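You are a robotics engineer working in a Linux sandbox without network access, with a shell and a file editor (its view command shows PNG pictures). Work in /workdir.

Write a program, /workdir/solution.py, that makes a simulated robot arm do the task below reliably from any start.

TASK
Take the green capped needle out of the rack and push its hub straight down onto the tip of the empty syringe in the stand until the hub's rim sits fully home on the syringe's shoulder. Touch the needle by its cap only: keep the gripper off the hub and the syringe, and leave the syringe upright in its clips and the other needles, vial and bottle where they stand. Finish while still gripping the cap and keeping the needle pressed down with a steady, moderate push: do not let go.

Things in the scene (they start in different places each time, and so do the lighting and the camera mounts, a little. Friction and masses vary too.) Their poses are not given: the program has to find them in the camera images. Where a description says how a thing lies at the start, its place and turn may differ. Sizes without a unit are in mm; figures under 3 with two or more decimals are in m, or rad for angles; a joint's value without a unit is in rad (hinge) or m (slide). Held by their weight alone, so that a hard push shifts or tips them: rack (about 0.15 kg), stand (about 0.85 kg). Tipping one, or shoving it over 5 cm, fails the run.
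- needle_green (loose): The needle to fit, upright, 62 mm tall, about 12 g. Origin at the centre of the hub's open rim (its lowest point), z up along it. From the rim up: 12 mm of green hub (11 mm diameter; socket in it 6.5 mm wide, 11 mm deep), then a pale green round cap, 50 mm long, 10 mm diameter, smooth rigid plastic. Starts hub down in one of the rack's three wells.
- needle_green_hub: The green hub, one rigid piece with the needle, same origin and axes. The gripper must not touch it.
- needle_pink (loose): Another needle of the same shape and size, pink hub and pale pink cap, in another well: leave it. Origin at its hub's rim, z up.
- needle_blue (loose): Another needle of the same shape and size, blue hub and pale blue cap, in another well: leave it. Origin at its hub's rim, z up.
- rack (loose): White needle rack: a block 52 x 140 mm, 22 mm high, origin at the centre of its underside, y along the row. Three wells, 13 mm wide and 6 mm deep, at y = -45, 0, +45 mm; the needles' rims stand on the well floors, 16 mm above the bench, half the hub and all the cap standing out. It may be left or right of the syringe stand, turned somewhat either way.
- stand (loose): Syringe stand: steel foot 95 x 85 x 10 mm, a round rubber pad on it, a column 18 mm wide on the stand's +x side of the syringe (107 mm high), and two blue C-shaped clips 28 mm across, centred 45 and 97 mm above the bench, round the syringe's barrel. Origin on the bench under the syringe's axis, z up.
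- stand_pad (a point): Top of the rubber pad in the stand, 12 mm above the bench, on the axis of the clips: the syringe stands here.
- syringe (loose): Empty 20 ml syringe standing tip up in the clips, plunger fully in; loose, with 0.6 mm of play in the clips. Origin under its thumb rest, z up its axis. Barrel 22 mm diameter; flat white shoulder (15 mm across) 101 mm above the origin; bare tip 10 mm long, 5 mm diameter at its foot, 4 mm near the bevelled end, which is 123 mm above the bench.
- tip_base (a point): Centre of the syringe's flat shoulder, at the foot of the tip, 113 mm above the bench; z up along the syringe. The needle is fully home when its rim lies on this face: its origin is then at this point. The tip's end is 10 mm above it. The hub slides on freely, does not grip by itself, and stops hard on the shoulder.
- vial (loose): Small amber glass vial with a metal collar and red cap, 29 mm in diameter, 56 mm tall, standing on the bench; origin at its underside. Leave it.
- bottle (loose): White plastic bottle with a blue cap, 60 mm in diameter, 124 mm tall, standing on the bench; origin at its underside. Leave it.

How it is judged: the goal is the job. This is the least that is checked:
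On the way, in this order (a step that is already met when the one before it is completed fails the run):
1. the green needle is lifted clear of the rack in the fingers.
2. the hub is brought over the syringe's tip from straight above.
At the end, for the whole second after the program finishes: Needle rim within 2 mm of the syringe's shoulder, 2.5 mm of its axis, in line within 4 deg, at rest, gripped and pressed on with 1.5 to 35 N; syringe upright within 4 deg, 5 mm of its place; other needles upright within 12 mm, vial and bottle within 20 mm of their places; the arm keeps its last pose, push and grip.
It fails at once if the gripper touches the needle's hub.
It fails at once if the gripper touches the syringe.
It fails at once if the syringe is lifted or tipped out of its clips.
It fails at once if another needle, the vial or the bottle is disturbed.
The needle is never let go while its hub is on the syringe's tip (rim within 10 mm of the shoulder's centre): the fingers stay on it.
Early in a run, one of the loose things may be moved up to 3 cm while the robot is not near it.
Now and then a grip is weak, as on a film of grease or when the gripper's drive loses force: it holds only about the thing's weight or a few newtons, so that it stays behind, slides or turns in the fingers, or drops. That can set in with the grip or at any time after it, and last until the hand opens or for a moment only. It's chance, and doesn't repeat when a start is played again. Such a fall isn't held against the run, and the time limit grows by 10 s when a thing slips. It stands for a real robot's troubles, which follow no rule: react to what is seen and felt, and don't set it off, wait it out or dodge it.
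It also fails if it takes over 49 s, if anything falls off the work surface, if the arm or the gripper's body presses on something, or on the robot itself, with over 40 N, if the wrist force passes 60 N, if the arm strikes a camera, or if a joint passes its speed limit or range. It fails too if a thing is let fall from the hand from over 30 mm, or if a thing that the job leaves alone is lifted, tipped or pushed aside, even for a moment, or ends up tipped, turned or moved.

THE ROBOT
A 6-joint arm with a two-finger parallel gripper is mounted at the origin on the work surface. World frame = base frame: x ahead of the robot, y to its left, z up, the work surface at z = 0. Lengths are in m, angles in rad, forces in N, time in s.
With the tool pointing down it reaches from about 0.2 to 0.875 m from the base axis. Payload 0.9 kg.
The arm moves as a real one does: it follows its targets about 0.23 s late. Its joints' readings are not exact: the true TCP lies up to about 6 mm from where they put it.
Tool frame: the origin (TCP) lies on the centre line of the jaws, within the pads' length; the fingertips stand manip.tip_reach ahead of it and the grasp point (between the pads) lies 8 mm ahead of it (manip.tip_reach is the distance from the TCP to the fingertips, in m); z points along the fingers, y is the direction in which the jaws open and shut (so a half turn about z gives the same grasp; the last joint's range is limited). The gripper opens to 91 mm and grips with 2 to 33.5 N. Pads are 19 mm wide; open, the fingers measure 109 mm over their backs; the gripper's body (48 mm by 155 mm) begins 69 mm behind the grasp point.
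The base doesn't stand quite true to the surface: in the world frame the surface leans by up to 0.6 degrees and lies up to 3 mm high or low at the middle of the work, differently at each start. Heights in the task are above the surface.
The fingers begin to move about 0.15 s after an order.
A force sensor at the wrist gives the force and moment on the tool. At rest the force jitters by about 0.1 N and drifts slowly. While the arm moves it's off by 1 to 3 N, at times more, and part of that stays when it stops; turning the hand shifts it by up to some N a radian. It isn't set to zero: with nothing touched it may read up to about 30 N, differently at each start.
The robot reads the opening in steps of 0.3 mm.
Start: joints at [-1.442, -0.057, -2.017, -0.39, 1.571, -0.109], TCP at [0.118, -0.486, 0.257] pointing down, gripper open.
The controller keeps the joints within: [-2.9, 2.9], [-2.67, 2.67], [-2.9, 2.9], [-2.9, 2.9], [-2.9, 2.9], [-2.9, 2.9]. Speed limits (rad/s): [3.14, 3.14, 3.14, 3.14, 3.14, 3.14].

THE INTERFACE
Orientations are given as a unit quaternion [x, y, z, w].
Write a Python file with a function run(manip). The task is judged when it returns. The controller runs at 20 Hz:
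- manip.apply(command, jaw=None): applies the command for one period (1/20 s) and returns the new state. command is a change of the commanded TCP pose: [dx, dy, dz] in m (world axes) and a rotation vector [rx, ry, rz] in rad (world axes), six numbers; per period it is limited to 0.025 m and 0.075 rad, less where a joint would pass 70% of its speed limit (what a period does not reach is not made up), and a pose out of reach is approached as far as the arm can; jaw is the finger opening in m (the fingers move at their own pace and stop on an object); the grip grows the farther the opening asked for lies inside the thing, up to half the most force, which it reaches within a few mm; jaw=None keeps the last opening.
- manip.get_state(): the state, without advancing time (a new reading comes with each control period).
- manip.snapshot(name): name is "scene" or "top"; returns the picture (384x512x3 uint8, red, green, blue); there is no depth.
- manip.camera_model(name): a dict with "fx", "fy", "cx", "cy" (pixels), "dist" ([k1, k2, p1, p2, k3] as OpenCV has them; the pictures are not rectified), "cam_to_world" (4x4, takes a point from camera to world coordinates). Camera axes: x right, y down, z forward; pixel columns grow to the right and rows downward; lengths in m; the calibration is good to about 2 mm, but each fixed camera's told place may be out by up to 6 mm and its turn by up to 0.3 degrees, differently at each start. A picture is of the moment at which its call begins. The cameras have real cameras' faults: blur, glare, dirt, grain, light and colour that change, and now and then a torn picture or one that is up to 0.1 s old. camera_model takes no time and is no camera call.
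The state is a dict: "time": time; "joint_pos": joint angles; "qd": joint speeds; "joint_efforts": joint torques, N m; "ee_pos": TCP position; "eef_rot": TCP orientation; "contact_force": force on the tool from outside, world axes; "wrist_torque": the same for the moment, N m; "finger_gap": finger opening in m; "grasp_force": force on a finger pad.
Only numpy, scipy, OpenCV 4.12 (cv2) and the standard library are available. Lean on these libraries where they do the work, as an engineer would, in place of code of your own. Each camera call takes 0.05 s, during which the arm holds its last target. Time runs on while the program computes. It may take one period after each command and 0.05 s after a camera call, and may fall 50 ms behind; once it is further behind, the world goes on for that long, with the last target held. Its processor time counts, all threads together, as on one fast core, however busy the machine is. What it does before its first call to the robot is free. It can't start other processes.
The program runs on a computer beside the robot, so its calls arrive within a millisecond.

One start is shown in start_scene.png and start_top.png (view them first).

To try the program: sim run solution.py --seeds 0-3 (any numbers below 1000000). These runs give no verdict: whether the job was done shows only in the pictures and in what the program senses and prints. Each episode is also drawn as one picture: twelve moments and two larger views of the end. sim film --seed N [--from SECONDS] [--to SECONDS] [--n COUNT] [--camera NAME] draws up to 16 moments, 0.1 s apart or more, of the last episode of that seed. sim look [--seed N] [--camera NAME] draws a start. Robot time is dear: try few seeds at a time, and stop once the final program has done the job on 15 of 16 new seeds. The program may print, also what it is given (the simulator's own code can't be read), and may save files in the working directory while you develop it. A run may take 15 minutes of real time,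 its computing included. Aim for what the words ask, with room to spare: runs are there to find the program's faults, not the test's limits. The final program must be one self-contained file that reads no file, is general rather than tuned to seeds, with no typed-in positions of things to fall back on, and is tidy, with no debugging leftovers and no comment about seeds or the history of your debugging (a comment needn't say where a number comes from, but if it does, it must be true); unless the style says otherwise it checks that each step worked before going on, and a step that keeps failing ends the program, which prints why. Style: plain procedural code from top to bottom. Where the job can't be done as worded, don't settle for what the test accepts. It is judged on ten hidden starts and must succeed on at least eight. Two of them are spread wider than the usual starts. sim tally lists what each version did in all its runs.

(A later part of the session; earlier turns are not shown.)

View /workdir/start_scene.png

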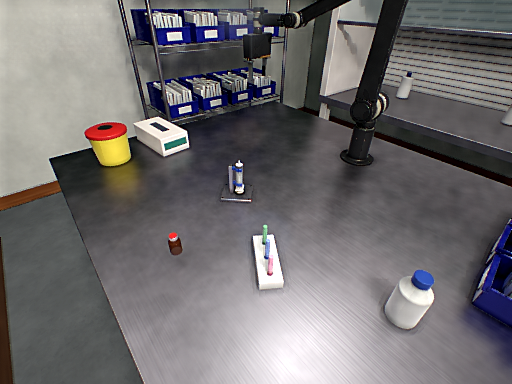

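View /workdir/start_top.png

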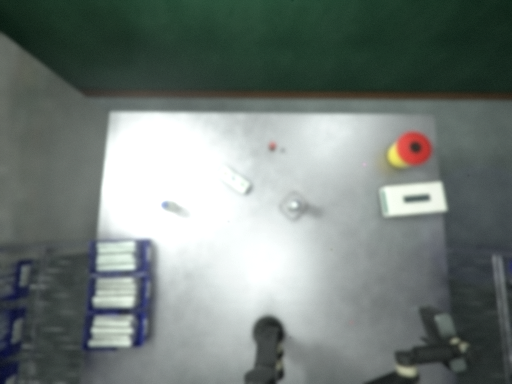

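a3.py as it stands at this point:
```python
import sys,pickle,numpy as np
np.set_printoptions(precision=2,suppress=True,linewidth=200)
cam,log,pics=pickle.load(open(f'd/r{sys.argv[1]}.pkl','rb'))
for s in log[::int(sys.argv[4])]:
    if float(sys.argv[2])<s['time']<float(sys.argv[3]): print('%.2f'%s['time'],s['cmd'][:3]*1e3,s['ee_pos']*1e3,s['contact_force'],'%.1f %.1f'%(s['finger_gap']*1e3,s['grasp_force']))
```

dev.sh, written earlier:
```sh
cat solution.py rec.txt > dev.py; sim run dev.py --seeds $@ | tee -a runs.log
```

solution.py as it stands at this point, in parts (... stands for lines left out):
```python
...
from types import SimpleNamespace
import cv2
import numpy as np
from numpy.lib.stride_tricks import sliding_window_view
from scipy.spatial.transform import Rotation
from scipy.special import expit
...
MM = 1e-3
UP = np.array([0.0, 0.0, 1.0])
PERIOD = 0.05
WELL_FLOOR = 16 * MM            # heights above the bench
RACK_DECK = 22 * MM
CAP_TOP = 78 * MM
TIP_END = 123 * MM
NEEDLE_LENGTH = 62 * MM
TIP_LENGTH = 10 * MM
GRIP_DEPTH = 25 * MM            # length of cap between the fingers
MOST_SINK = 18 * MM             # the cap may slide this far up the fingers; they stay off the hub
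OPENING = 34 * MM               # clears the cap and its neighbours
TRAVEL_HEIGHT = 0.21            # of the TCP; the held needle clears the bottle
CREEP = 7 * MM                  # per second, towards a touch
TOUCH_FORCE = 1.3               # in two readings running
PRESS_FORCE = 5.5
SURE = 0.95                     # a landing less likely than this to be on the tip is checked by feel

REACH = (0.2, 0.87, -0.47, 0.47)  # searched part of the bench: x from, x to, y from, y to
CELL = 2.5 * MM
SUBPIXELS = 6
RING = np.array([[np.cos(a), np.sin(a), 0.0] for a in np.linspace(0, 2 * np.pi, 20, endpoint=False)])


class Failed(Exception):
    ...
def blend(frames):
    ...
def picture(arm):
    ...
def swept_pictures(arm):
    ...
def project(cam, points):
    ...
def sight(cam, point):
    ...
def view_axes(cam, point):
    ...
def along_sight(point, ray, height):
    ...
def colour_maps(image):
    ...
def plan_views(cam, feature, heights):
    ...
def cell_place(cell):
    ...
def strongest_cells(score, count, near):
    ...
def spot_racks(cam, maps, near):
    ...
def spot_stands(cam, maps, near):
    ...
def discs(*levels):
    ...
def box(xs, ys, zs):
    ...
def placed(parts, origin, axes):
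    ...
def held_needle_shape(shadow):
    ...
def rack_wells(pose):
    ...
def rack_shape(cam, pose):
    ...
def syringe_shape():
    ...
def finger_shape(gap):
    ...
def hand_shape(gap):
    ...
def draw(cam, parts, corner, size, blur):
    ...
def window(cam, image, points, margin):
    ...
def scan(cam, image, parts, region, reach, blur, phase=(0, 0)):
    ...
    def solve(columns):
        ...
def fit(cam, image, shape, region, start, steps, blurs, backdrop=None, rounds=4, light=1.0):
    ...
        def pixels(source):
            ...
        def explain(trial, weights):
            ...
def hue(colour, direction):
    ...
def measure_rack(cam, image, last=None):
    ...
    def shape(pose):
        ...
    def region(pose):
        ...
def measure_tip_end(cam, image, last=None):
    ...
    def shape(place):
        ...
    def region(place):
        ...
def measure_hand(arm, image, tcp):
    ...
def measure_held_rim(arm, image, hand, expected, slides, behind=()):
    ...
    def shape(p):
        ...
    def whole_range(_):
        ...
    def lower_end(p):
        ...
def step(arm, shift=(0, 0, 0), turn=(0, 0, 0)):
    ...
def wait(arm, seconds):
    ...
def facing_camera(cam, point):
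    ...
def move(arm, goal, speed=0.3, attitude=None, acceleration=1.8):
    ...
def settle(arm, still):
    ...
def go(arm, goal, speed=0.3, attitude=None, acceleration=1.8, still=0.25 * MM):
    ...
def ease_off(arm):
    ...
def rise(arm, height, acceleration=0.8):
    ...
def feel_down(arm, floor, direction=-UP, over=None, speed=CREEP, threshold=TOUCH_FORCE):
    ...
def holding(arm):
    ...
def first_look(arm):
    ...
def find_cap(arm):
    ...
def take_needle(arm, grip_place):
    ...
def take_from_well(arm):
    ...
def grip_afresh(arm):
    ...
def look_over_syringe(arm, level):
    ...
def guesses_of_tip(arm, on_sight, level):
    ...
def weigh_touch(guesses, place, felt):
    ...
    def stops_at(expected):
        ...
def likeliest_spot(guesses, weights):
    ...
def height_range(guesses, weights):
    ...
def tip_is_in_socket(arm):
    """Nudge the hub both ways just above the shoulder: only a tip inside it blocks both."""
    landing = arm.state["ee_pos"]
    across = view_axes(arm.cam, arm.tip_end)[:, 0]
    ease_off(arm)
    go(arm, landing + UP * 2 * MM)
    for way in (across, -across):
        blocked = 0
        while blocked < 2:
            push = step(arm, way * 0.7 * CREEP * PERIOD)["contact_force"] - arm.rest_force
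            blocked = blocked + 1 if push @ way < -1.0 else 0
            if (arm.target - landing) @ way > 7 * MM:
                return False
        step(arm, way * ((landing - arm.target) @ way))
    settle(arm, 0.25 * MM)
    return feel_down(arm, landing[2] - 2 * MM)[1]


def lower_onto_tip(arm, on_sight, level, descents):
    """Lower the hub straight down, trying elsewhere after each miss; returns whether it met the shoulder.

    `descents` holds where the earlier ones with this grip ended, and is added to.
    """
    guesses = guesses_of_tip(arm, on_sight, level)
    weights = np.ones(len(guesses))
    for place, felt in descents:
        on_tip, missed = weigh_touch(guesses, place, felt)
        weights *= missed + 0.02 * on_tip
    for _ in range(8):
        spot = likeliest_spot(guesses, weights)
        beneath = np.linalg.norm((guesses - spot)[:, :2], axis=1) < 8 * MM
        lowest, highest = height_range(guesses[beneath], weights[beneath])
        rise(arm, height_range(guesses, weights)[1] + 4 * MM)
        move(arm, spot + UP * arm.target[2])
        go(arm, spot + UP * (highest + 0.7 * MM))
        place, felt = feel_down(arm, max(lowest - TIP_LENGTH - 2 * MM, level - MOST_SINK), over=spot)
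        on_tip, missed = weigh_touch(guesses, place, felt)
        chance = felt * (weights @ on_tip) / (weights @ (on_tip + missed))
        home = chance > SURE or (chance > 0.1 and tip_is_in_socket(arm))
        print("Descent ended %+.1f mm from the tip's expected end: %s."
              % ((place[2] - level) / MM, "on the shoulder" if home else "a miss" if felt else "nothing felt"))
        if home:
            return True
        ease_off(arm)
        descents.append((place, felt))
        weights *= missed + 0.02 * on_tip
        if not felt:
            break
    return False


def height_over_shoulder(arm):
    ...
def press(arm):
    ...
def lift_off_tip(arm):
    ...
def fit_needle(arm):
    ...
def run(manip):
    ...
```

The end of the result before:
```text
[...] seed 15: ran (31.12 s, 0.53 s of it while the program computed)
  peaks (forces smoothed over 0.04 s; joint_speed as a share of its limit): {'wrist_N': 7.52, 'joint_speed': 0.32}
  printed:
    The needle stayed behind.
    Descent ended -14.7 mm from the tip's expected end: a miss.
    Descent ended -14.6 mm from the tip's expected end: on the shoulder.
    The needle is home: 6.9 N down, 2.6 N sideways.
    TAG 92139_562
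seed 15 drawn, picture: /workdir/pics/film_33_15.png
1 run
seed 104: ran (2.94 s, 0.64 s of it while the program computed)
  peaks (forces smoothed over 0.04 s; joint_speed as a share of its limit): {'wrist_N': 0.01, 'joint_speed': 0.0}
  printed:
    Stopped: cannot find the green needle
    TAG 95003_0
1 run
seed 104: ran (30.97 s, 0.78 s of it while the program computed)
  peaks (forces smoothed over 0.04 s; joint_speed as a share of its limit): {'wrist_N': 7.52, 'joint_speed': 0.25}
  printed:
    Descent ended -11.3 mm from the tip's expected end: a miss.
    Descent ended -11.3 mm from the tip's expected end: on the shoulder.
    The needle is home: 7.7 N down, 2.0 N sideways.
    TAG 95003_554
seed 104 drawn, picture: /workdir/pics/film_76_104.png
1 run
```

```bash
cd /workdir; sed -n 284,556p solution.py
```

```bash
cd /workdir; python3 a3.py 95003_554 20.5 27.5 1
```

```text
def scan(cam, image, parts, region, reach, blur, phase=(0, 0)):
    """Slide a shape over the picture by up to `reach` whole pixels each way, plus `phase`.

    Returns, for every position, the level shift of the shape, its colours and the share explained.
    """
    corner, size, mask, background = window(cam, image, region, 2)
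    names, layers = draw(cam, parts, corner - phase, size, blur)
    basis = np.c_[layers[mask][:, :-1], background * layers[mask][:, -1:]]
    patch = cv2.getRectSubPix(image, np.add(size, 2 * reach).tolist(), corner + np.subtract(size, 1) / 2)
    patches = sliding_window_view(cv2.GaussianBlur(patch, (0, 0), blur), mask.shape, (0, 1))
    seen = patches[..., mask].reshape(-1, len(basis)).T

    def solve(columns):
        colours = np.linalg.solve(columns.T @ columns + 1e-3 * np.eye(columns.shape[1]), columns.T @ seen)
        return colours.reshape(len(colours), -1, 3), ((seen - columns @ colours) ** 2).sum(0).reshape(-1, 3).sum(1)

    (colours, misfit), (_, plain) = solve(basis), solve(background)
    middle = region.mean(0)
    per_metre = (project(cam, middle + np.eye(2, 3) * MM) - project(cam, middle)) / MM
    pixels = np.argwhere(np.ones(patches.shape[:2]))[:, ::-1] - reach + phase
    return pixels @ np.linalg.inv(per_metre), dict(zip(names, colours)), 1 - misfit / (plain + 1)


def fit(cam, image, shape, region, start, steps, blurs, backdrop=None, rounds=4, light=1.0):
    """Adjust the parameters of shape(params) until it looks like the picture within region(params).

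    The parts' colours and the background are solved for by least squares at every step, so the
    lighting need not be known. `light` is how much brightness counts beside hue.
    Returns the parameters, the colours and the share explained of what the background leaves.
    """
    params = np.array(start, float)
    metric = np.eye(3) - (1 - light) / 3
    for blur in blurs:
        corner, size, mask, background = window(cam, image, region(params), 2 + blur)

        def pixels(source):
            patch = source[corner[1]:, corner[0]:][:size[1], :size[0]]
            return (cv2.GaussianBlur(patch, (0, 0), blur) if blur else patch)[mask]

        seen = pixels(image)
        if backdrop is not None:
            background = np.c_[background, pixels(backdrop) / 100]

        def explain(trial, weights):
            names, layers = draw(cam, shape(trial), corner, size, blur)
            layers = layers[mask]
            basis = np.c_[layers[:, :-1], background * layers[:, -1:]]
            weighted = (basis * weights ** 2).T
            colours = np.linalg.solve(weighted @ basis + 1e-3 * np.eye(len(weighted)), weighted @ seen)
            return (seen - (basis @ colours).clip(0, 255)) @ metric, dict(zip(names, colours))

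        weights = np.ones((len(seen), 1))
        misfit, colours = explain(params, weights)
        for _ in range(rounds):
            error = np.linalg.norm(misfit, axis=1, keepdims=True)
            weights = 1 / np.hypot(1, error / (2.5 * np.median(error) + 3))
            slopes = [((explain(params + d, weights)[0] - explain(params - d, weights)[0]) * weights / 2).ravel()
                      for d in np.diag(steps)]
            change = -np.linalg.lstsq(np.transpose(slopes), (misfit * weights).ravel(), rcond=None)[0]
            params += change.clip(-3 - 3 * blur, 3 + 3 * blur) * steps
            misfit, colours = explain(params, weights)
            if np.abs(change).max() < 0.1:
                break
    plain = (seen - background @ np.linalg.lstsq(background, seen, rcond=None)[0]) @ metric
    return params, colours, 1 - (misfit ** 2).sum() / (plain ** 2).sum()


def hue(colour, direction):
    return np.log(colour.clip(0) + 30) @ direction


def measure_rack(cam, image, last=None):
    """The rack's pose and the top of the green needle in it as the camera places them, or None."""
    def shape(pose):
        return rack_shape(cam, pose)

    def region(pose):
        return np.vstack([points for _, points in shape(pose)])

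    spots = spot_racks(cam, colour_maps(image), last)
    if last is not None:
        spots = [(spots[0][0], last)] + spots[:3]
    starts = []
    for score, pose in spots:
        shifts, _, shares = scan(cam, image, shape(pose), region(pose), 4, 0.7)
        starts.append((score * shares.max(), pose + np.r_[shifts[shares.argmax()], 0]))
    starts.sort(key=lambda start: -start[0])
    fits = [fit(cam, image, shape, region, pose, [0.7 * MM, 0.7 * MM, 0.015], (1.2, 0.5), rounds=3)
            for score, pose in starts[:2] if score >= 0.7 * starts[0][0] and score > 0]
    pose, colours, share = max(fits, key=lambda found: found[2], default=(None, None, 0))
    if share < 0.45:
        return None
    greenness = hue(np.array([colours["cap %d" % k] for k in range(3)]), [-0.5, 1, -0.5])
    if np.diff(np.sort(greenness))[-1] < 0.05:
        return None
    return pose, rack_wells(pose)[greenness.argmax()] + UP * CAP_TOP


def measure_tip_end(cam, image, last=None):
    """The end of the syringe's tip as the camera places it, or None.

    The best match has a dark seal under a light shoulder and, unless glare hides it, a blue clip.
    """
    parts = syringe_shape()

    def shape(place):
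        return placed(parts, np.r_[place, 0], view_axes(cam, np.r_[place, 0]))

    def region(place):
        return np.r_[place, 0] + discs((12, 100), (11, 110), (3, 123)) * MM

    spots = spot_stands(cam, colour_maps(image), last)
    likely = [(score, foot[:2]) for score, foot in spots if score >= 0.6 * spots[0][0]]
    if last is not None:
        likely = [(spots[0][0], last[:2])] + likely[:2]
    starts = []
    for score, place in likely:
        for phase in ((0, 0), (0.5, 0), (0, 0.5), (0.5, 0.5)):
            shifts, colours, shares = scan(cam, image, shape(place), region(place), 7, 0.3, phase)
            white = np.array([colours["shoulder"], colours["cone"]])
            clip = np.mean([colours["clip %d" % k] for k in (3, 4, 5)], axis=0)
            bluer = hue(clip, [-0.5, -0.5, 1]) - hue(white.mean(0), [-0.5, -0.5, 1])
            dark_seal = colours["seal"].sum(1) < 0.95 * white.sum(2).min(0)
            merit = score * dark_seal * (0.2 + bluer.clip(0, 0.2)) / (1.05 - shares)
            starts.append((merit.max(), place + shifts[merit.argmax()]))
    _, start = max(starts, key=lambda found: found[0])
    place, _, share = fit(cam, image, shape, region, start, [0.6 * MM] * 2, (0.4, 0))
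    return np.r_[place, TIP_END] if share > 0.35 else None


def measure_hand(arm, image, tcp):
    """From the TCP as the joints report it to the TCP as the camera places it, or None."""
    axes = Rotation.from_quat(arm.state["eef_rot"]).as_matrix()
    right = view_axes(arm.cam, tcp)[:, 0]
    across = np.c_[right, np.cross(right, sight(arm.cam, tcp))]
    parts = hand_shape(arm.state["finger_gap"])
    region = np.vstack([box([-24, 24], [-82, 82], [-61, -85]), box([-10, 10], [-14, 14], [22])]) * MM @ axes.T
    params, _, share = fit(arm.cam, image, lambda p: placed(parts, tcp + across @ p, axes),
                           lambda p: tcp + across @ p + region, arm.seen_offset @ across, [0.7 * MM] * 2,
                           (2.5, 1.2, 0.5), arm.backdrop, rounds=3)
    return across @ params if share > 0.4 and np.linalg.norm(params) < 25 * MM else None


def measure_held_rim(arm, image, hand, expected, slides, behind=()):
    """The held needle's rim as the camera places it.

    `hand` is the TCP as the camera places it. The search starts from the best of the places
    `slides` mm above `expected`; the hub must come out darker than the cap. `behind` is the shape of
    anything under the hub.
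    """
    axes = view_axes(arm.cam, expected)
    across = axes[:, [0, 2]]
    fingers = placed(finger_shape(arm.state["finger_gap"]), hand, arm.attitude.as_matrix())
    backdrop = None if behind else arm.backdrop

    def shape(p):
        return [*behind, *placed(held_needle_shape(p[2]), expected + across @ p[:2], axes), *fingers]

    def whole_range(_):
        return expected + discs((6, min(slides) - 3), (6, 36)) * MM

    def lower_end(p):
        return expected + across @ p[:2] + discs((6, -1), (6, 24)) * MM

    steps = [0.5 * MM, 0.5 * MM, 0.15]
    trials = [fit(arm.cam, image, shape, whole_range, [0, slide * MM, 0.4], steps, (0.6,), backdrop,
                  rounds=0, light=0.25) for slide in slides]
    start, _, _ = max(trials, key=lambda trial: trial[2] * (trial[1]["hub"][0] < trial[1]["cap"][0]))
    params, _, _ = fit(arm.cam, image, shape, lower_end, start, steps, (0.8, 0.3), backdrop, light=0.5)
    return expected + across @ params[:2]


# ---------------------------------------------------------------- motion

def step(arm, shift=(0, 0, 0), turn=(0, 0, 0)):
    """One control period."""
    arm.state = arm.manip.apply(np.r_[shift, turn], arm.jaw)
    arm.target = arm.target + shift
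    arm.attitude = Rotation.from_rotvec(turn) * arm.attitude
    return arm.state


def wait(arm, seconds):
    """Hold the target; returns the mean force over that time."""
    return np.mean([step(arm)["contact_force"] for _ in range(round(seconds / PERIOD))], axis=0)


def facing_camera(cam, point):
    """Hand pointing down with the jaws across the view, so that the needle shows between them."""
    right, away, _ = view_axes(cam, point).T
    return Rotation.from_matrix(np.c_[-away, -right, -UP])


def move(arm, goal, speed=0.3, attitude=None, acceleration=1.8):
    """Send the target to a goal, with at most this speed and acceleration, in an arc round the base."""
    start, shift = arm.target, goal - arm.target
    turn = np.zeros(3) if attitude is None else (attitude * arm.attitude.inv()).as_rotvec()
    distance = np.linalg.norm(shift)
    duration = max(1.5 * distance / speed, 1.5 * np.linalg.norm(turn) / 1.3,
                   np.sqrt(6 * distance / acceleration), PERIOD)
    middle = (start + goal) / 2 * [1, 1, 0]
    bow = middle * ((np.hypot(*start[:2]) + np.hypot(*goal[:2])) / 2 / np.linalg.norm(middle) - 1)
    t = np.linspace(0, 1, int(np.ceil(duration / PERIOD)) + 1)
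    done = 3 * t ** 2 - 2 * t ** 3
    for along, outward in zip(np.diff(done), np.diff(4 * done * (1 - done))):
        step(arm, shift * along + bow * outward, turn * along)


def settle(arm, still):
    """Wait for the arm to catch up, until it moves by less than `still` in a period."""
    for count in range(30):
        before = arm.state["ee_pos"]
        if np.linalg.norm(step(arm)["ee_pos"] - before) < still and count >= 3:
            break


def go(arm, goal, speed=0.3, attitude=None, acceleration=1.8, still=0.25 * MM):
    move(arm, goal, speed, attitude, acceleration)
    settle(arm, still)


def ease_off(arm):
    """Drop the lead that the target has gained on the arm while creeping down."""
    step(arm, UP * max(arm.state["ee_pos"][2] + 0.8 * MM - arm.target[2], 0))


def rise(arm, height, acceleration=0.8):
    """Go straight up to a height, if below it, until the arm is nearly there."""
    slack = max(2.5 * MM, 0.15 * (height - arm.target[2]))
    if height > arm.target[2]:
        move(arm, np.r_[arm.target[:2], height], 0.25, acceleration=acceleration)
    for _ in range(20):
        if arm.state["ee_pos"][2] > height - slack:
            break
        step(arm)


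def feel_down(arm, floor, direction=-UP, over=None, speed=CREEP, threshold=TOUCH_FORCE):
    """Creep down along a direction until something pushes back.

    While creeping, the TCP is kept over the place `over`, if given. Returns where the TCP stopped
    and whether it felt a touch before getting down to the height `floor`.
    """
    arm.rest_force = wait(arm, 0.15)
    slope, push = direction / -direction[2], 0.0
    while True:
        shift = slope * speed * PERIOD
        if over is not None:
            shift[:2] = 0.12 * (over - arm.state["ee_pos"])[:2]
        change = step(arm, shift)["contact_force"] - arm.rest_force
        place, felt, push = arm.state["ee_pos"], min(push, change[2]) > threshold, change[2]
        if felt or place[2] < floor or arm.target[2] < floor - 7 * MM:
            return place, felt
        arm.rest_force = arm.rest_force + 0.02 * change


def holding(arm):
    return arm.state["finger_gap"] > 6 * MM


# ---------------------------------------------------------------- taking the needle

def first_look(arm):
    """Locate the needle and the syringe, and keep the picture as the scene without the hand."""
    for _ in range(4):
        arm.backdrop = picture(arm)
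        rack, arm.tip_end = measure_rack(arm.cam, arm.backdrop), measure_tip_end(arm.cam, arm.backdrop)
        if rack is not None and arm.tip_end is not None:
            arm.rack_pose, arm.cap_top = rack
            return
    raise Failed("cannot find " + ("the green needle" if rack is None else "the syringe"))
```

```text
20.55 [-0.19  0.16  0.  ] [ 370.84 -219.05  172.04] [-0.6  -3.64  5.76] 9.6 16.7
20.60 [-0.19  0.16  0.  ] [ 370.61 -218.93  172.02] [-0.75 -3.57  5.49] 9.6 16.7
20.65 [-0.19  0.16  0.  ] [ 370.37 -218.82  172.01] [-0.82 -3.5   5.7 ] 9.6 16.7
20.70 [-0.19  0.16  0.  ] [ 370.09 -218.76  172.  ] [-0.91 -3.8   5.87] 9.6 16.7
20.75 [-0.19  0.16  0.  ] [ 369.78 -218.75  172.  ] [-0.57 -3.37  5.31] 9.6 16.7
20.80 [-0.19  0.16  0.  ] [ 369.47 -218.75  171.99] [-0.69 -3.46  5.28] 9.6 16.7
20.85 [-0.19  0.16  0.  ] [ 369.34 -218.52  171.99] [-0.56 -3.    5.34] 9.6 16.7
20.90 [-0.19  0.16  0.  ] [ 369.25 -218.23  171.98] [-0.91 -3.86  5.45] 9.6 16.7
20.95 [-0.19  0.16  0.  ] [ 369.13 -217.98  171.98] [-0.86 -3.66  5.25] 9.6 16.7
21.00 [-0.19  0.16  0.  ] [ 369.   -217.75  171.98] [-0.53 -3.67  5.48] 9.6 16.7
21.05 [0.   0.   0.68] [ 368.85 -217.54  171.98] [-0.5  -3.48  5.59] 9.6 16.7
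21.10 [0.   0.   0.73] [ 368.69 -217.33  172.  ] [-0.66 -3.75  5.92] 9.6 16.7
21.15 [0.   0.   1.96] [ 368.56 -217.16  172.13] [-0.57 -3.67  5.8 ] 9.6 16.7
21.20 [0.   0.   2.84] [ 368.4  -216.99  172.4 ] [-0.73 -3.65  5.4 ] 9.6 16.7
21.25 [0.   0.   3.37] [ 368.03 -216.66  172.73] [-0.3  -3.44  5.45] 9.6 16.7
21.30 [0.   0.   3.54] [ 367.5  -216.22  173.33] [-0.39 -2.8   5.59] 9.6 16.7
21.35 [0.   0.   3.37] [ 367.34 -216.07  174.96] [-0.56 -2.47  4.93] 9.6 16.7
21.40 [0.   0.   2.84] [ 367.5  -216.17  177.53] [-0.65 -2.76  5.22] 9.6 16.7
21.45 [0.   0.   1.96] [ 367.74 -216.35  180.57] [-0.5  -3.37  4.55] 9.6 16.7
21.50 [0.   0.   0.73] [ 367.97 -216.51  183.69] [-1.4  -2.91  4.57] 9.6 16.7
21.55 [0. 0. 0.] [ 368.17 -216.66  186.6 ] [-1.1  -2.81  5.72] 9.6 16.7
21.60 [0. 0. 0.] [ 368.31 -216.76  189.  ] [-0.77 -3.16  5.73] 9.6 16.7
21.65 [0. 0. 0.] [ 368.38 -216.8   190.73] [-0.71 -3.38  5.28] 9.6 16.7
21.70 [0. 0. 0.] [ 368.38 -216.8   191.87] [-0.95 -3.77  5.63] 9.6 16.7
21.75 [-0.1  -1.59  0.  ] [ 368.35 -216.78  192.59] [-0.72 -3.68  5.56] 9.6 16.7
21.80 [-0.24 -3.49  0.  ] [ 368.35 -216.77  193.03] [-0.68 -3.66  5.72] 9.6 16.7
21.85 [-0.26 -3.48  0.  ] [ 368.51 -216.84  193.34] [-0.43 -3.77  5.12] 9.6 16.7
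21.90 [-0.12 -1.58  0.  ] [ 369.08 -217.07  193.9 ] [ 0.05 -3.38  5.73] 9.6 16.7
21.95 [ 0.    0.   -1.29] [ 369.06 -218.85  194.39] [-0.71 -3.19  6.58] 9.6 16.7
22.00 [ 0.    0.   -3.07] [ 368.64 -221.08  194.52] [-0.75 -3.12  5.73] 9.6 16.7
22.05 [ 0.    0.   -3.67] [ 367.81 -223.37  194.08] [-2.   -4.55  5.55] 9.6 16.7
22.10 [ 0.    0.   -3.07] [ 367.61 -224.98  193.15] [-0.85 -3.98  5.43] 9.6 16.7
22.15 [ 0.    0.   -1.29] [ 367.81 -226.74  192.2 ] [-0.93 -4.15  6.3 ] 9.6 16.7
22.20 [0. 0. 0.] [ 368.01 -227.58  190.42] [-0.15 -3.83  7.22] 9.6 16.7
22.25 [0. 0. 0.] [ 367.91 -227.69  188.07] [-0.33 -3.07  5.35] 9.6 16.7
22.30 [0. 0. 0.] [ 367.74 -227.66  186.02] [-0.67 -2.75  5.32] 9.6 16.7
22.35 [0. 0. 0.] [ 367.67 -227.55  184.56] [-0.95 -3.08  5.68] 9.6 16.7
22.40 [0. 0. 0.] [ 367.64 -227.48  183.59] [-1.04 -2.99  6.13] 9.6 16.7
22.45 [0. 0. 0.] [ 367.62 -227.43  182.95] [-1.11 -3.17  5.77] 9.6 16.7
22.50 [0. 0. 0.] [ 367.61 -227.4   182.54] [-0.74 -3.52  5.43] 9.6 16.7
22.55 [0. 0. 0.] [ 367.6  -227.36  182.26] [-0.91 -3.58  5.75] 9.6 16.7
22.60 [0. 0. 0.] [ 367.58 -227.33  182.08] [-1.08 -3.17  5.65] 9.6 16.7
22.65 [0. 0. 0.] [ 367.57 -227.31  181.95] [-0.62 -3.63  5.81] 9.6 16.7
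22.70 [0. 0. 0.] [ 367.57 -227.28  181.86] [-0.73 -3.51  5.85] 9.6 16.7
22.75 [0. 0. 0.] [ 367.56 -227.25  181.8 ] [-0.8  -3.58  5.74] 9.6 16.7
22.80 [ 0.02  0.03 -0.35] [ 367.56 -227.22  181.75] [-0.83 -3.5   5.83] 9.6 16.7
22.85 [ 0.02  0.03 -0.35] [ 367.57 -227.19  181.71] [-0.92 -3.43  5.93] 9.6 16.7
22.90 [ 0.02  0.02 -0.35] [ 367.59 -227.16  181.62] [-0.89 -3.8   5.97] 9.6 16.7
22.95 [ 0.02  0.02 -0.35] [ 367.61 -227.11  181.44] [-1.04 -3.52  5.94] 9.6 16.7
23.00 [ 0.01  0.01 -0.35] [ 367.63 -227.05  181.2 ] [-0.66 -3.72  5.98] 9.6 16.7
23.05 [ 0.01  0.01 -0.35] [ 367.66 -226.99  180.92] [-0.67 -3.48  5.51] 9.6 16.7
23.10 [ 0.01 -0.   -0.35] [ 367.69 -226.92  180.62] [-0.52 -3.63  5.71] 9.6 16.7
23.15 [ 0.   -0.01 -0.35] [ 367.73 -226.84  180.29] [-0.28 -3.87  5.73] 9.6 16.7
23.20 [-0.   -0.02 -0.35] [ 367.79 -226.77  179.96] [-0.64 -3.47  5.93] 9.6 16.7
23.25 [-0.01 -0.03 -0.35] [ 367.84 -226.69  179.62] [-0.7  -3.72  5.71] 9.6 16.7
23.30 [-0.01 -0.04 -0.35] [ 367.9  -226.6   179.27] [-1.08 -3.64  6.09] 9.6 16.7
23.35 [-0.02 -0.05 -0.35] [ 367.96 -226.51  178.93] [-0.8  -3.92  5.71] 9.6 16.7
23.40 [-0.03 -0.06 -0.35] [ 368.03 -226.42  178.58] [-1.17 -3.54  5.61] 9.6 16.7
23.45 [-0.04 -0.07 -0.35] [ 368.1  -226.32  178.23] [-1.04 -3.38  5.62] 9.6 16.7
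23.50 [-0.05 -0.08 -0.35] [ 368.17 -226.21  177.89] [-0.69 -3.49  5.55] 9.6 16.7
23.55 [-0.05 -0.09 -0.35] [ 368.25 -226.11  177.54] [-0.71 -3.21  5.62] 9.6 16.7
23.60 [-0.06 -0.11 -0.35] [ 368.34 -226.01  177.19] [-0.73 -3.35  5.23] 9.6 16.7
23.65 [-0.07 -0.12 -0.35] [ 368.29 -226.11  176.84] [-0.42 -3.77  5.15] 9.6 16.7
23.70 [-0.07 -0.11 -0.35] [ 368.12 -226.38  176.49] [-0.5  -3.94  5.51] 9.6 16.7
23.75 [-0.05 -0.08 -0.35] [ 367.9  -226.71  176.14] [-0.08 -3.53  5.92] 9.6 16.7
23.80 [-0.02 -0.04 -0.35] [ 367.77 -226.93  175.79] [-0.65 -3.45  5.93] 9.6 16.7
23.85 [-0.01 -0.01 -0.35] [ 367.65 -227.13  175.44] [-0.97 -3.93  5.69] 9.6 16.7
23.90 [ 0.01  0.01 -0.35] [ 367.55 -227.3   175.09] [-0.84 -3.87  6.08] 9.6 16.7
23.95 [ 0.02  0.04 -0.35] [ 367.47 -227.43  174.74] [-1.04 -3.57  5.96] 9.6 16.7
24.00 [ 0.03  0.05 -0.35] [ 367.42 -227.51  174.4 ] [-0.57 -3.57  5.95] 9.6 16.7
24.05 [ 0.04  0.06 -0.35] [ 367.41 -227.54  174.05] [-0.81 -3.56  5.99] 9.6 16.7
24.10 [ 0.04  0.06 -0.35] [ 367.44 -227.51  173.7 ] [-1.03 -3.6   5.57] 9.6 16.7
24.15 [ 0.03  0.06 -0.35] [ 367.49 -227.44  173.35] [-0.83 -3.86  5.92] 9.6 16.7
24.20 [ 0.03  0.05 -0.35] [ 367.56 -227.36  172.99] [-0.8  -3.86  5.49] 9.6 16.7
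24.25 [ 0.02  0.04 -0.35] [ 367.55 -227.36  172.64] [-0.9  -3.64  5.85] 9.6 16.7
24.30 [ 0.02  0.04 -0.35] [ 367.51 -227.41  172.3 ] [-0.98 -3.76  5.9 ] 9.6 16.7
24.35 [ 0.03  0.05 -0.35] [ 367.49 -227.44  171.95] [-0.88 -3.49  5.74] 9.6 16.7
24.40 [ 0.03  0.05 -0.35] [ 367.5  -227.42  171.6 ] [-0.7  -3.37  5.74] 9.6 16.7
24.45 [ 0.03  0.05 -0.35] [ 367.53 -227.37  171.25] [-0.5  -3.11  5.64] 9.6 16.7
24.50 [ 0.02  0.04 -0.35] [ 367.57 -227.31  170.9 ] [-0.37 -3.18  5.81] 9.6 16.7
24.55 [ 0.02  0.04 -0.35] [ 367.57 -227.3   170.54] [-0.34 -3.1   6.01] 9.6 16.7
24.60 [ 0.02  0.04 -0.35] [ 367.54 -227.34  170.2 ] [-0.66 -3.64  5.78] 9.6 16.7
24.65 [ 0.02  0.04 -0.35] [ 367.66 -227.57  170.15] [-0.35 -3.36  7.11] 9.6 16.7
24.70 [ 0.01  0.07 -0.35] [ 367.75 -227.83  170.14] [-0.6  -3.57  7.56] 9.6 16.7
24.75 [0.   0.   2.85] [ 367.98 -227.85  170.1 ] [-1.18 -3.02  8.59] 9.6 16.8
24.80 [ 0.   -0.41  0.6 ] [ 368.11 -227.83  170.09] [-1.09 -3.13  9.01] 9.6 16.8
24.85 [ 0.   -0.41  0.6 ] [ 368.11 -227.81  170.09] [-0.92 -3.46  9.08] 9.6 16.8
24.90 [0. 0. 0.] [ 367.85 -227.8   170.05] [-0.98 -3.37  9.66] 9.6 16.8
24.95 [0. 0. 0.] [ 367.65 -227.48  170.05] [-1.02 -3.22  9.32] 9.6 16.7
25.00 [0. 0. 0.] [ 367.52 -227.2   170.08] [-0.56 -3.21  8.35] 9.6 16.7
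25.05 [0. 0. 0.] [ 367.13 -227.32  170.11] [-0.51 -3.46  7.91] 9.6 16.7
25.10 [0. 0. 0.] [ 367.01 -227.21  170.15] [-0.82 -3.49  7.25] 9.6 16.7
25.15 [-0.19  0.16  0.  ] [ 366.98 -227.07  170.18] [-0.6 -3.6  6.5] 9.6 16.7
25.20 [-0.19  0.16  0.  ] [ 366.9  -227.02  170.22] [-0.76 -3.42  6.09] 9.6 16.7
25.25 [-0.19  0.16  0.  ] [ 366.79 -226.99  170.27] [-0.82 -3.47  5.78] 9.6 16.7
25.30 [-0.19  0.16  0.  ] [ 366.76 -226.92  170.38] [-1.16 -3.44  5.52] 9.6 16.7
25.35 [-0.19  0.16  0.  ] [ 366.83 -226.86  170.63] [-1.   -3.35  5.83] 9.6 16.7
25.40 [-0.19  0.16  0.  ] [ 366.9  -226.8   170.93] [-0.98 -3.41  5.72] 9.6 16.7
25.45 [-0.19  0.16  0.  ] [ 366.96 -226.75  171.25] [-0.81 -3.05  5.66] 9.6 16.7
25.50 [-0.19  0.16  0.  ] [ 367.03 -226.7   171.58] [-0.5  -3.36  5.37] 9.6 16.7
25.55 [-0.19  0.16  0.  ] [ 367.07 -226.67  171.9 ] [-0.51 -3.39  5.36] 9.6 16.7
25.60 [-0.19  0.16  0.  ] [ 367.09 -226.68  172.21] [-0.38 -3.62  5.56] 9.6 16.7
25.65 [-0.19  0.16  0.  ] [ 367.07 -226.73  172.52] [-1.08 -3.51  5.29] 9.6 16.7
25.70 [-0.19  0.16  0.  ] [ 367.02 -226.74  172.77] [-0.75 -3.28  5.44] 9.6 16.7
25.75 [-0.19  0.16  0.  ] [ 366.79 -226.64  172.79] [-0.77 -3.39  5.29] 9.6 16.7
25.80 [-0.19  0.16  0.  ] [ 366.48 -226.47  172.67] [-0.99 -3.31  5.36] 9.6 16.7
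25.85 [-0.19  0.16  0.  ] [ 366.17 -226.26  172.54] [-0.7  -3.66  5.7 ] 9.6 16.7
25.90 [-0.19  0.16  0.  ] [ 365.94 -225.99  172.42] [-0.48 -3.48  5.21] 9.6 16.7
25.95 [-0.19  0.16  0.  ] [ 365.71 -225.74  172.33] [-0.61 -3.44  5.4 ] 9.6 16.7
26.00 [-0.19  0.16  0.  ] [ 365.48 -225.53  172.25] [-0.33 -3.95  5.61] 9.6 16.7
26.05 [-0.19  0.16  0.  ] [ 365.27 -225.32  172.2 ] [-0.41 -4.16  5.53] 9.6 16.7
26.10 [-0.19  0.16  0.  ] [ 365.08 -225.16  172.19] [-0.44 -3.85  5.48] 9.6 16.7
26.15 [-0.19  0.16  0.  ] [ 364.95 -225.02  172.24] [-0.16 -4.36  5.38] 9.6 16.7
26.20 [-0.19  0.16  0.  ] [ 364.8  -224.91  172.3 ] [ 0.21 -4.1   5.13] 9.6 16.7
26.25 [-0.19  0.16  0.  ] [ 364.64 -224.83  172.36] [ 0.49 -4.15  5.19] 9.6 16.8
26.30 [ 4.34 -3.6  -0.  ] [ 364.48 -224.73  172.42] [ 0.55 -4.1   5.23] 9.6 16.8
26.35 [ 0.19 -0.16 -0.  ] [ 364.41 -224.72  172.42] [ 0.81 -4.23  5.02] 9.6 16.8
26.40 [ 0.19 -0.16 -0.  ] [ 364.51 -224.86  172.16] [ 0.03 -3.8   5.36] 9.6 16.8
26.45 [ 0.19 -0.16 -0.  ] [ 364.84 -225.22  171.67] [-0.93 -3.01  5.16] 9.6 16.7
26.50 [ 0.19 -0.16 -0.  ] [ 365.3  -225.73  171.34] [-1.61 -3.61  5.34] 9.6 16.7
26.55 [ 0.19 -0.16 -0.  ] [ 365.89 -226.25  171.26] [-0.74 -3.57  5.42] 9.6 16.7
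26.60 [ 0.19 -0.16 -0.  ] [ 366.48 -226.73  171.31] [-0.76 -3.81  5.76] 9.6 16.7
26.65 [ 0.19 -0.16 -0.  ] [ 367.02 -227.18  171.4 ] [-0.76 -3.91  5.73] 9.6 16.7
26.70 [ 0.19 -0.16 -0.  ] [ 367.52 -227.58  171.53] [-0.79 -3.21  5.43] 9.6 16.7
26.75 [ 0.19 -0.16 -0.  ] [ 367.94 -227.92  171.63] [-0.72 -3.63  5.64] 9.6 16.7
26.80 [ 0.19 -0.16 -0.  ] [ 368.29 -228.21  171.71] [-0.44 -3.41  5.48] 9.6 16.7
26.85 [ 0.19 -0.16 -0.  ] [ 368.57 -228.41  171.71] [-0.86 -3.16  5.73] 9.6 16.7
26.90 [ 0.19 -0.16 -0.  ] [ 368.8  -228.57  171.67] [-0.8  -2.69  5.84] 9.6 16.7
26.95 [ 0.19 -0.16 -0.  ] [ 368.97 -228.71  171.61] [-1.25 -2.85  5.51] 9.6 16.8
27.00 [ 0.19 -0.16 -0.  ] [ 369.14 -228.83  171.55] [-1.42 -2.3   5.68] 9.6 16.8
27.05 [ 0.19 -0.16 -0.  ] [ 369.31 -228.93  171.49] [-2.02 -1.78  5.87] 9.6 16.8
27.10 [-2.83  2.35  0.  ] [ 369.55 -229.12  171.52] [-1.86 -1.86  6.03] 9.6 16.8
27.15 [0. 0. 0.] [ 369.65 -229.22  171.56] [-1.75 -2.13  5.62] 9.6 16.8
27.20 [0. 0. 0.] [ 369.65 -229.21  171.62] [-1.55 -2.03  5.23] 9.6 16.8
27.25 [0. 0. 0.] [ 369.67 -229.24  172.05] [-1.33 -2.37  5.59] 9.6 16.8
27.30 [0. 0. 0.] [ 369.51 -229.12  172.37] [-1.59 -2.57  5.7 ] 9.6 16.8
27.35 [0. 0. 0.] [ 369.25 -228.99  172.56] [-0.83 -3.32  5.49] 9.6 16.8
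27.40 [0. 0. 0.] [ 368.96 -228.86  172.63] [-0.98 -3.59  5.6 ] 9.6 16.7
27.45 [0. 0. 0.] [ 368.68 -228.73  172.62] [-0.71 -3.57  5.96] 9.6 16.7
```

```bash
cd /workdir; python3 a3.py 95003_554 16 20.6 2; cat a4.py; cat rec.txt; python3 a4.py 95003_554
```

View /workdir/pics/film_76_104.png

```text
16.10 [0. 0. 0.] [ 373.32 -220.98  189.77] [-1.54 -3.33  5.09] 9.6 16.7
16.20 [0. 0. 0.] [ 373.04 -221.39  187.91] [-0.83 -3.47  5.7 ] 9.6 16.7
16.30 [0. 0. 0.] [ 373.11 -221.3   187.15] [-1.24 -3.75  5.48] 9.6 16.7
16.40 [0. 0. 0.] [ 373.17 -221.17  186.81] [-1.26 -3.64  5.45] 9.6 16.7
16.50 [0. 0. 0.] [ 373.22 -221.04  186.65] [-1.26 -3.78  5.53] 9.6 16.7
16.60 [ 0.   -0.   -0.35] [ 373.27 -220.91  186.55] [-0.93 -3.5   5.63] 9.6 16.7
16.70 [-0.   -0.01 -0.35] [ 373.27 -220.91  186.28] [-0.76 -3.55  5.38] 9.6 16.7
16.80 [-0.   -0.01 -0.35] [ 373.26 -220.88  185.75] [-0.96 -3.35  5.6 ] 9.6 16.7
16.90 [-0.   -0.02 -0.35] [ 373.26 -220.86  185.12] [-0.54 -3.55  5.67] 9.6 16.7
17.00 [-0.   -0.02 -0.35] [ 373.27 -220.86  184.44] [-0.49 -3.66  5.7 ] 9.6 16.7
17.10 [-0.   -0.02 -0.35] [ 373.28 -220.86  183.75] [-0.65 -3.37  5.56] 9.6 16.7
17.20 [-0.   -0.02 -0.35] [ 373.3  -220.87  183.06] [-0.74 -3.34  6.07] 9.6 16.7
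17.30 [-0.01 -0.02 -0.35] [ 373.31 -220.87  182.36] [-0.45 -3.34  5.55] 9.6 16.7
17.40 [-0.01 -0.02 -0.35] [ 373.32 -220.88  181.66] [-0.56 -3.42  5.35] 9.6 16.7
17.50 [-0.01 -0.01 -0.35] [ 373.33 -220.88  180.96] [-0.5  -3.49  5.62] 9.6 16.7
17.60 [-0.01 -0.01 -0.35] [ 373.29 -220.96  180.27] [-0.94 -3.41  5.66] 9.6 16.7
17.70 [-0.   -0.   -0.35] [ 373.24 -221.05  179.57] [-0.67 -3.37  5.36] 9.6 16.7
17.80 [ 0.01  0.01 -0.35] [ 373.19 -221.14  178.87] [-0.95 -3.26  5.22] 9.6 16.7
17.90 [ 0.01  0.02 -0.35] [ 373.16 -221.19  178.17] [-0.88 -3.41  5.74] 9.6 16.7
18.00 [ 0.01  0.02 -0.35] [ 373.18 -221.16  177.47] [-0.81 -3.3   5.72] 9.6 16.7
18.10 [ 0.01  0.02 -0.35] [ 373.21 -221.13  176.77] [-1.11 -3.83  5.39] 9.6 16.7
18.20 [ 0.01  0.01 -0.35] [ 373.21 -221.12  176.07] [-0.85 -3.4   5.4 ] 9.6 16.7
18.30 [ 0.01  0.01 -0.35] [ 373.22 -221.1   175.37] [-0.62 -3.47  5.63] 9.6 16.7
18.40 [ 0.    0.01 -0.35] [ 373.23 -221.08  174.67] [-0.87 -3.23  5.59] 9.6 16.7
18.50 [ 0.    0.01 -0.35] [ 373.24 -221.07  173.97] [-0.84 -3.91  5.74] 9.6 16.7
18.60 [ 0.    0.01 -0.35] [ 373.25 -221.04  173.27] [-0.54 -3.66  5.38] 9.6 16.7
18.70 [ 0.    0.   -0.35] [ 373.26 -221.03  172.57] [-0.48 -3.52  5.65] 9.6 16.7
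18.80 [-0.    0.   -0.35] [ 373.27 -221.01  171.87] [-0.97 -3.51  5.79] 9.6 16.7
18.90 [-0.   -0.   -0.35] [ 373.28 -220.99  171.17] [-0.69 -2.75  5.88] 9.6 16.7
19.00 [-0.   -0.   -0.35] [ 373.29 -220.98  170.47] [-0.76 -3.35  5.19] 9.6 16.7
19.10 [-0.01 -0.   -0.35] [ 373.58 -221.1   170.16] [-1.32 -3.38  6.81] 9.6 16.7
19.20 [-0.06  0.03 -0.35] [ 373.92 -221.39  170.1 ] [-1.03 -3.1   9.09] 9.6 16.8
19.30 [ 0.37 -0.18  0.6 ] [ 374.12 -221.52  170.02] [-1.6  -2.8  10.25] 9.6 16.8
19.40 [0. 0. 0.] [ 373.89 -221.34  169.98] [-1.17 -3.3  10.81] 9.6 16.8
19.50 [0. 0. 0.] [ 373.48 -220.99  170.04] [-0.77 -3.74  8.92] 9.6 16.7
19.60 [-0.19  0.16  0.  ] [ 373.22 -220.8   170.11] [-0.36 -3.57  7.58] 9.6 16.7
19.70 [-0.19  0.16  0.  ] [ 373.01 -220.66  170.18] [-0.4  -3.84  6.95] 9.6 16.7
19.80 [-0.19  0.16  0.  ] [ 372.8  -220.52  170.32] [-0.74 -3.71  5.55] 9.6 16.7
19.90 [-0.19  0.16  0.  ] [ 372.8  -220.55  170.89] [-0.74 -3.63  5.42] 9.6 16.7
20.00 [-0.19  0.16  0.  ] [ 372.88 -220.54  171.6 ] [-0.87 -3.51  5.27] 9.6 16.7
20.10 [-0.19  0.16  0.  ] [ 372.9  -220.52  172.25] [-0.71 -3.66  5.47] 9.6 16.7
20.20 [-0.19  0.16  0.  ] [ 372.53 -220.22  172.35] [-0.31 -3.68  5.51] 9.6 16.7
20.30 [-0.19  0.16  0.  ] [ 372.04 -219.81  172.22] [-0.64 -3.29  5.43] 9.6 16.7
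20.40 [-0.19  0.16  0.  ] [ 371.59 -219.43  172.12] [-0.65 -3.34  5.5 ] 9.6 16.7
20.50 [-0.19  0.16  0.  ] [ 371.12 -219.12  172.06] [-0.49 -3.37  5.83] 9.6 16.7
import sys,pickle,numpy as np,cv2
from solution import project
o=[]
for t in sys.argv[1:]:
    cam,log,pics=pickle.load(open(f'd/r{t}.pkl','rb'))
    for s,im in (pics[2],pics[-1]):
        u,v=project(cam,s['ee_pos']).round().astype(int)
        c=np.pad(np.float32(im),((50,50),(50,50),(0,0)))[v+50-14:v+50+42,u+50-14:u+50+14,::-1]
        o.append(cv2.resize(np.uint8(255*(c/255)**.7),None,fx=8,fy=8,interpolation=0))
while len(o)%8:o.append(o[0]*0)
cv2.imwrite('a.png',np.vstack([np.hstack(o[i:i+8]) for i in range(0,len(o),8)]))

_run = run
_picture = picture
_swept = swept_pictures
def run(manip):
    import pickle, traceback
    global picture, swept_pictures
    np.set_printoptions(precision=3, suppress=True, linewidth=200)
    log, pics = [], []; st = dict(t=None, over=False)
    class P:
        tip_reach = manip.tip_reach
        get_state = staticmethod(manip.get_state); camera_model = staticmethod(manip.camera_model); snapshot = staticmethod(manip.snapshot)
        def apply(self, c, jaw=None):
            if WEAK and not st['over']:
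                s0 = manip.get_state()
                if s0['grasp_force'] > 10 and st['t'] is None: st['t'] = s0['time']
                if st['t'] is not None and s0['time'] > st['t'] + WEAK[0]:
                    if jaw > 0.005 or s0['time'] > st['t'] + WEAK[0] + WEAK[2]: st['over'] = True
                    else: jaw = WEAK[1]
            s = manip.apply(c, jaw); log.append(dict(s, cmd=np.array(c), jaw=jaw)); return s
    def picture(arm, *a, **k):
        im = _picture(arm, *a, **k); pics.append((manip.get_state(), im)); return im
    def swept_pictures(arm):
        a, b, tcp = _swept(arm); pics.append((dict(manip.get_state(), ee_pos=tcp, still=a.astype(np.float16)), b)); return a, b, tcp
    try: _run(P())
    except Exception: print(traceback.format_exc())
    cam = manip.camera_model("scene")
    tag = "%d_%d" % (cam["cam_to_world"][0, 3] * 1e5, len(log))
    print("TAG", tag)
    pickle.dump((cam, log, [(s, im.astype(np.float16)) for s, im in pics]), open("/workdir/d/r%s.pkl" % tag, "wb"))
```

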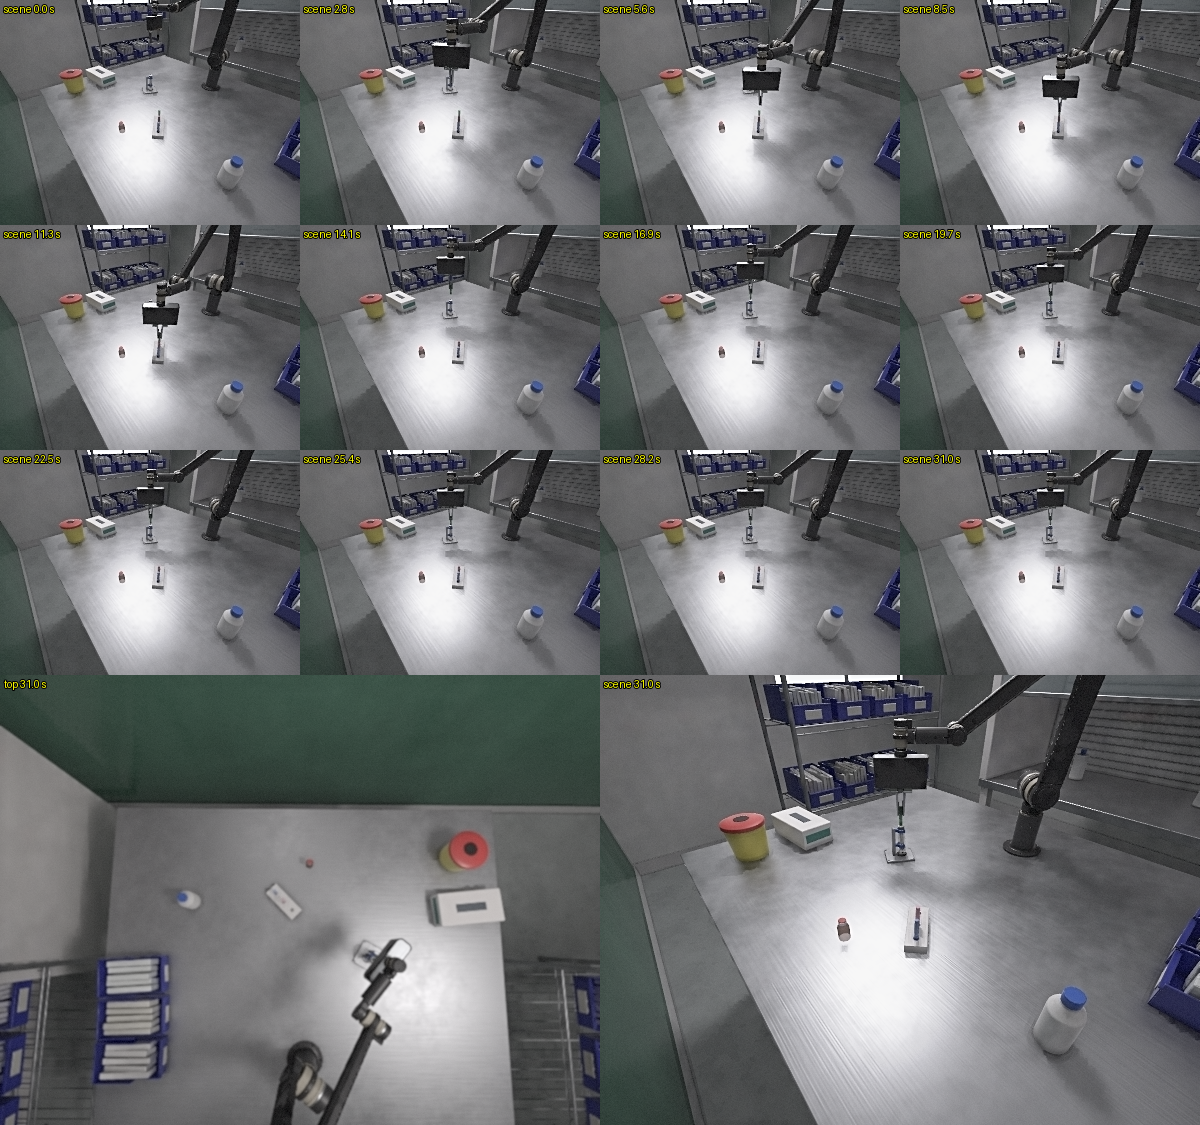

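```bash
cd /workdir; cp solution.py v12.py
python3 - <<'E'
s=open('solution.py').read()
s=s.replace("SURE = 0.95                     # a landing less likely than this to be on the tip is checked by feel\n","")
s=s.replace("home = chance > SURE or (chance > 0.1 and tip_is_in_socket(arm))","home = chance > 0.1 and tip_is_in_socket(arm)")
s=s.replace('''    go(arm, landing + UP * 2 * MM)
    for way''','''    move(arm, landing + UP * 2 * MM)
    wait(arm, 0.45)
    for way''')
s=s.replace("@ way > 7 * MM:","@ way > 9 * MM:")
s=s.replace('''"""Nudge the hub both ways just above the shoulder: only a tip inside it blocks both."""''','''"""Nudge the hub both ways just above the shoulder, then lower it again.

    A hub beside the tip lands at the same height as one on it, but only a tip inside blocks both ways.
    """''')
open('solution.py','w').write(s)
E
awk 'length>120' solution.py; python3 -m pyflakes solution.py 2>&1 | head; sh dev.sh 101
```

```text
seed 101: ran (39.96 s, 1.26 s of it while the program computed)
  peaks (forces smoothed over 0.04 s; joint_speed as a share of its limit): {'wrist_N': 8.14, 'joint_speed': 0.22}
    The needle slid in the fingers: gripping it afresh.
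    The needle slid in the fingers: gripping it afresh.
    Stopped: the needle keeps slipping
    TAG 94687_715
1 run
```

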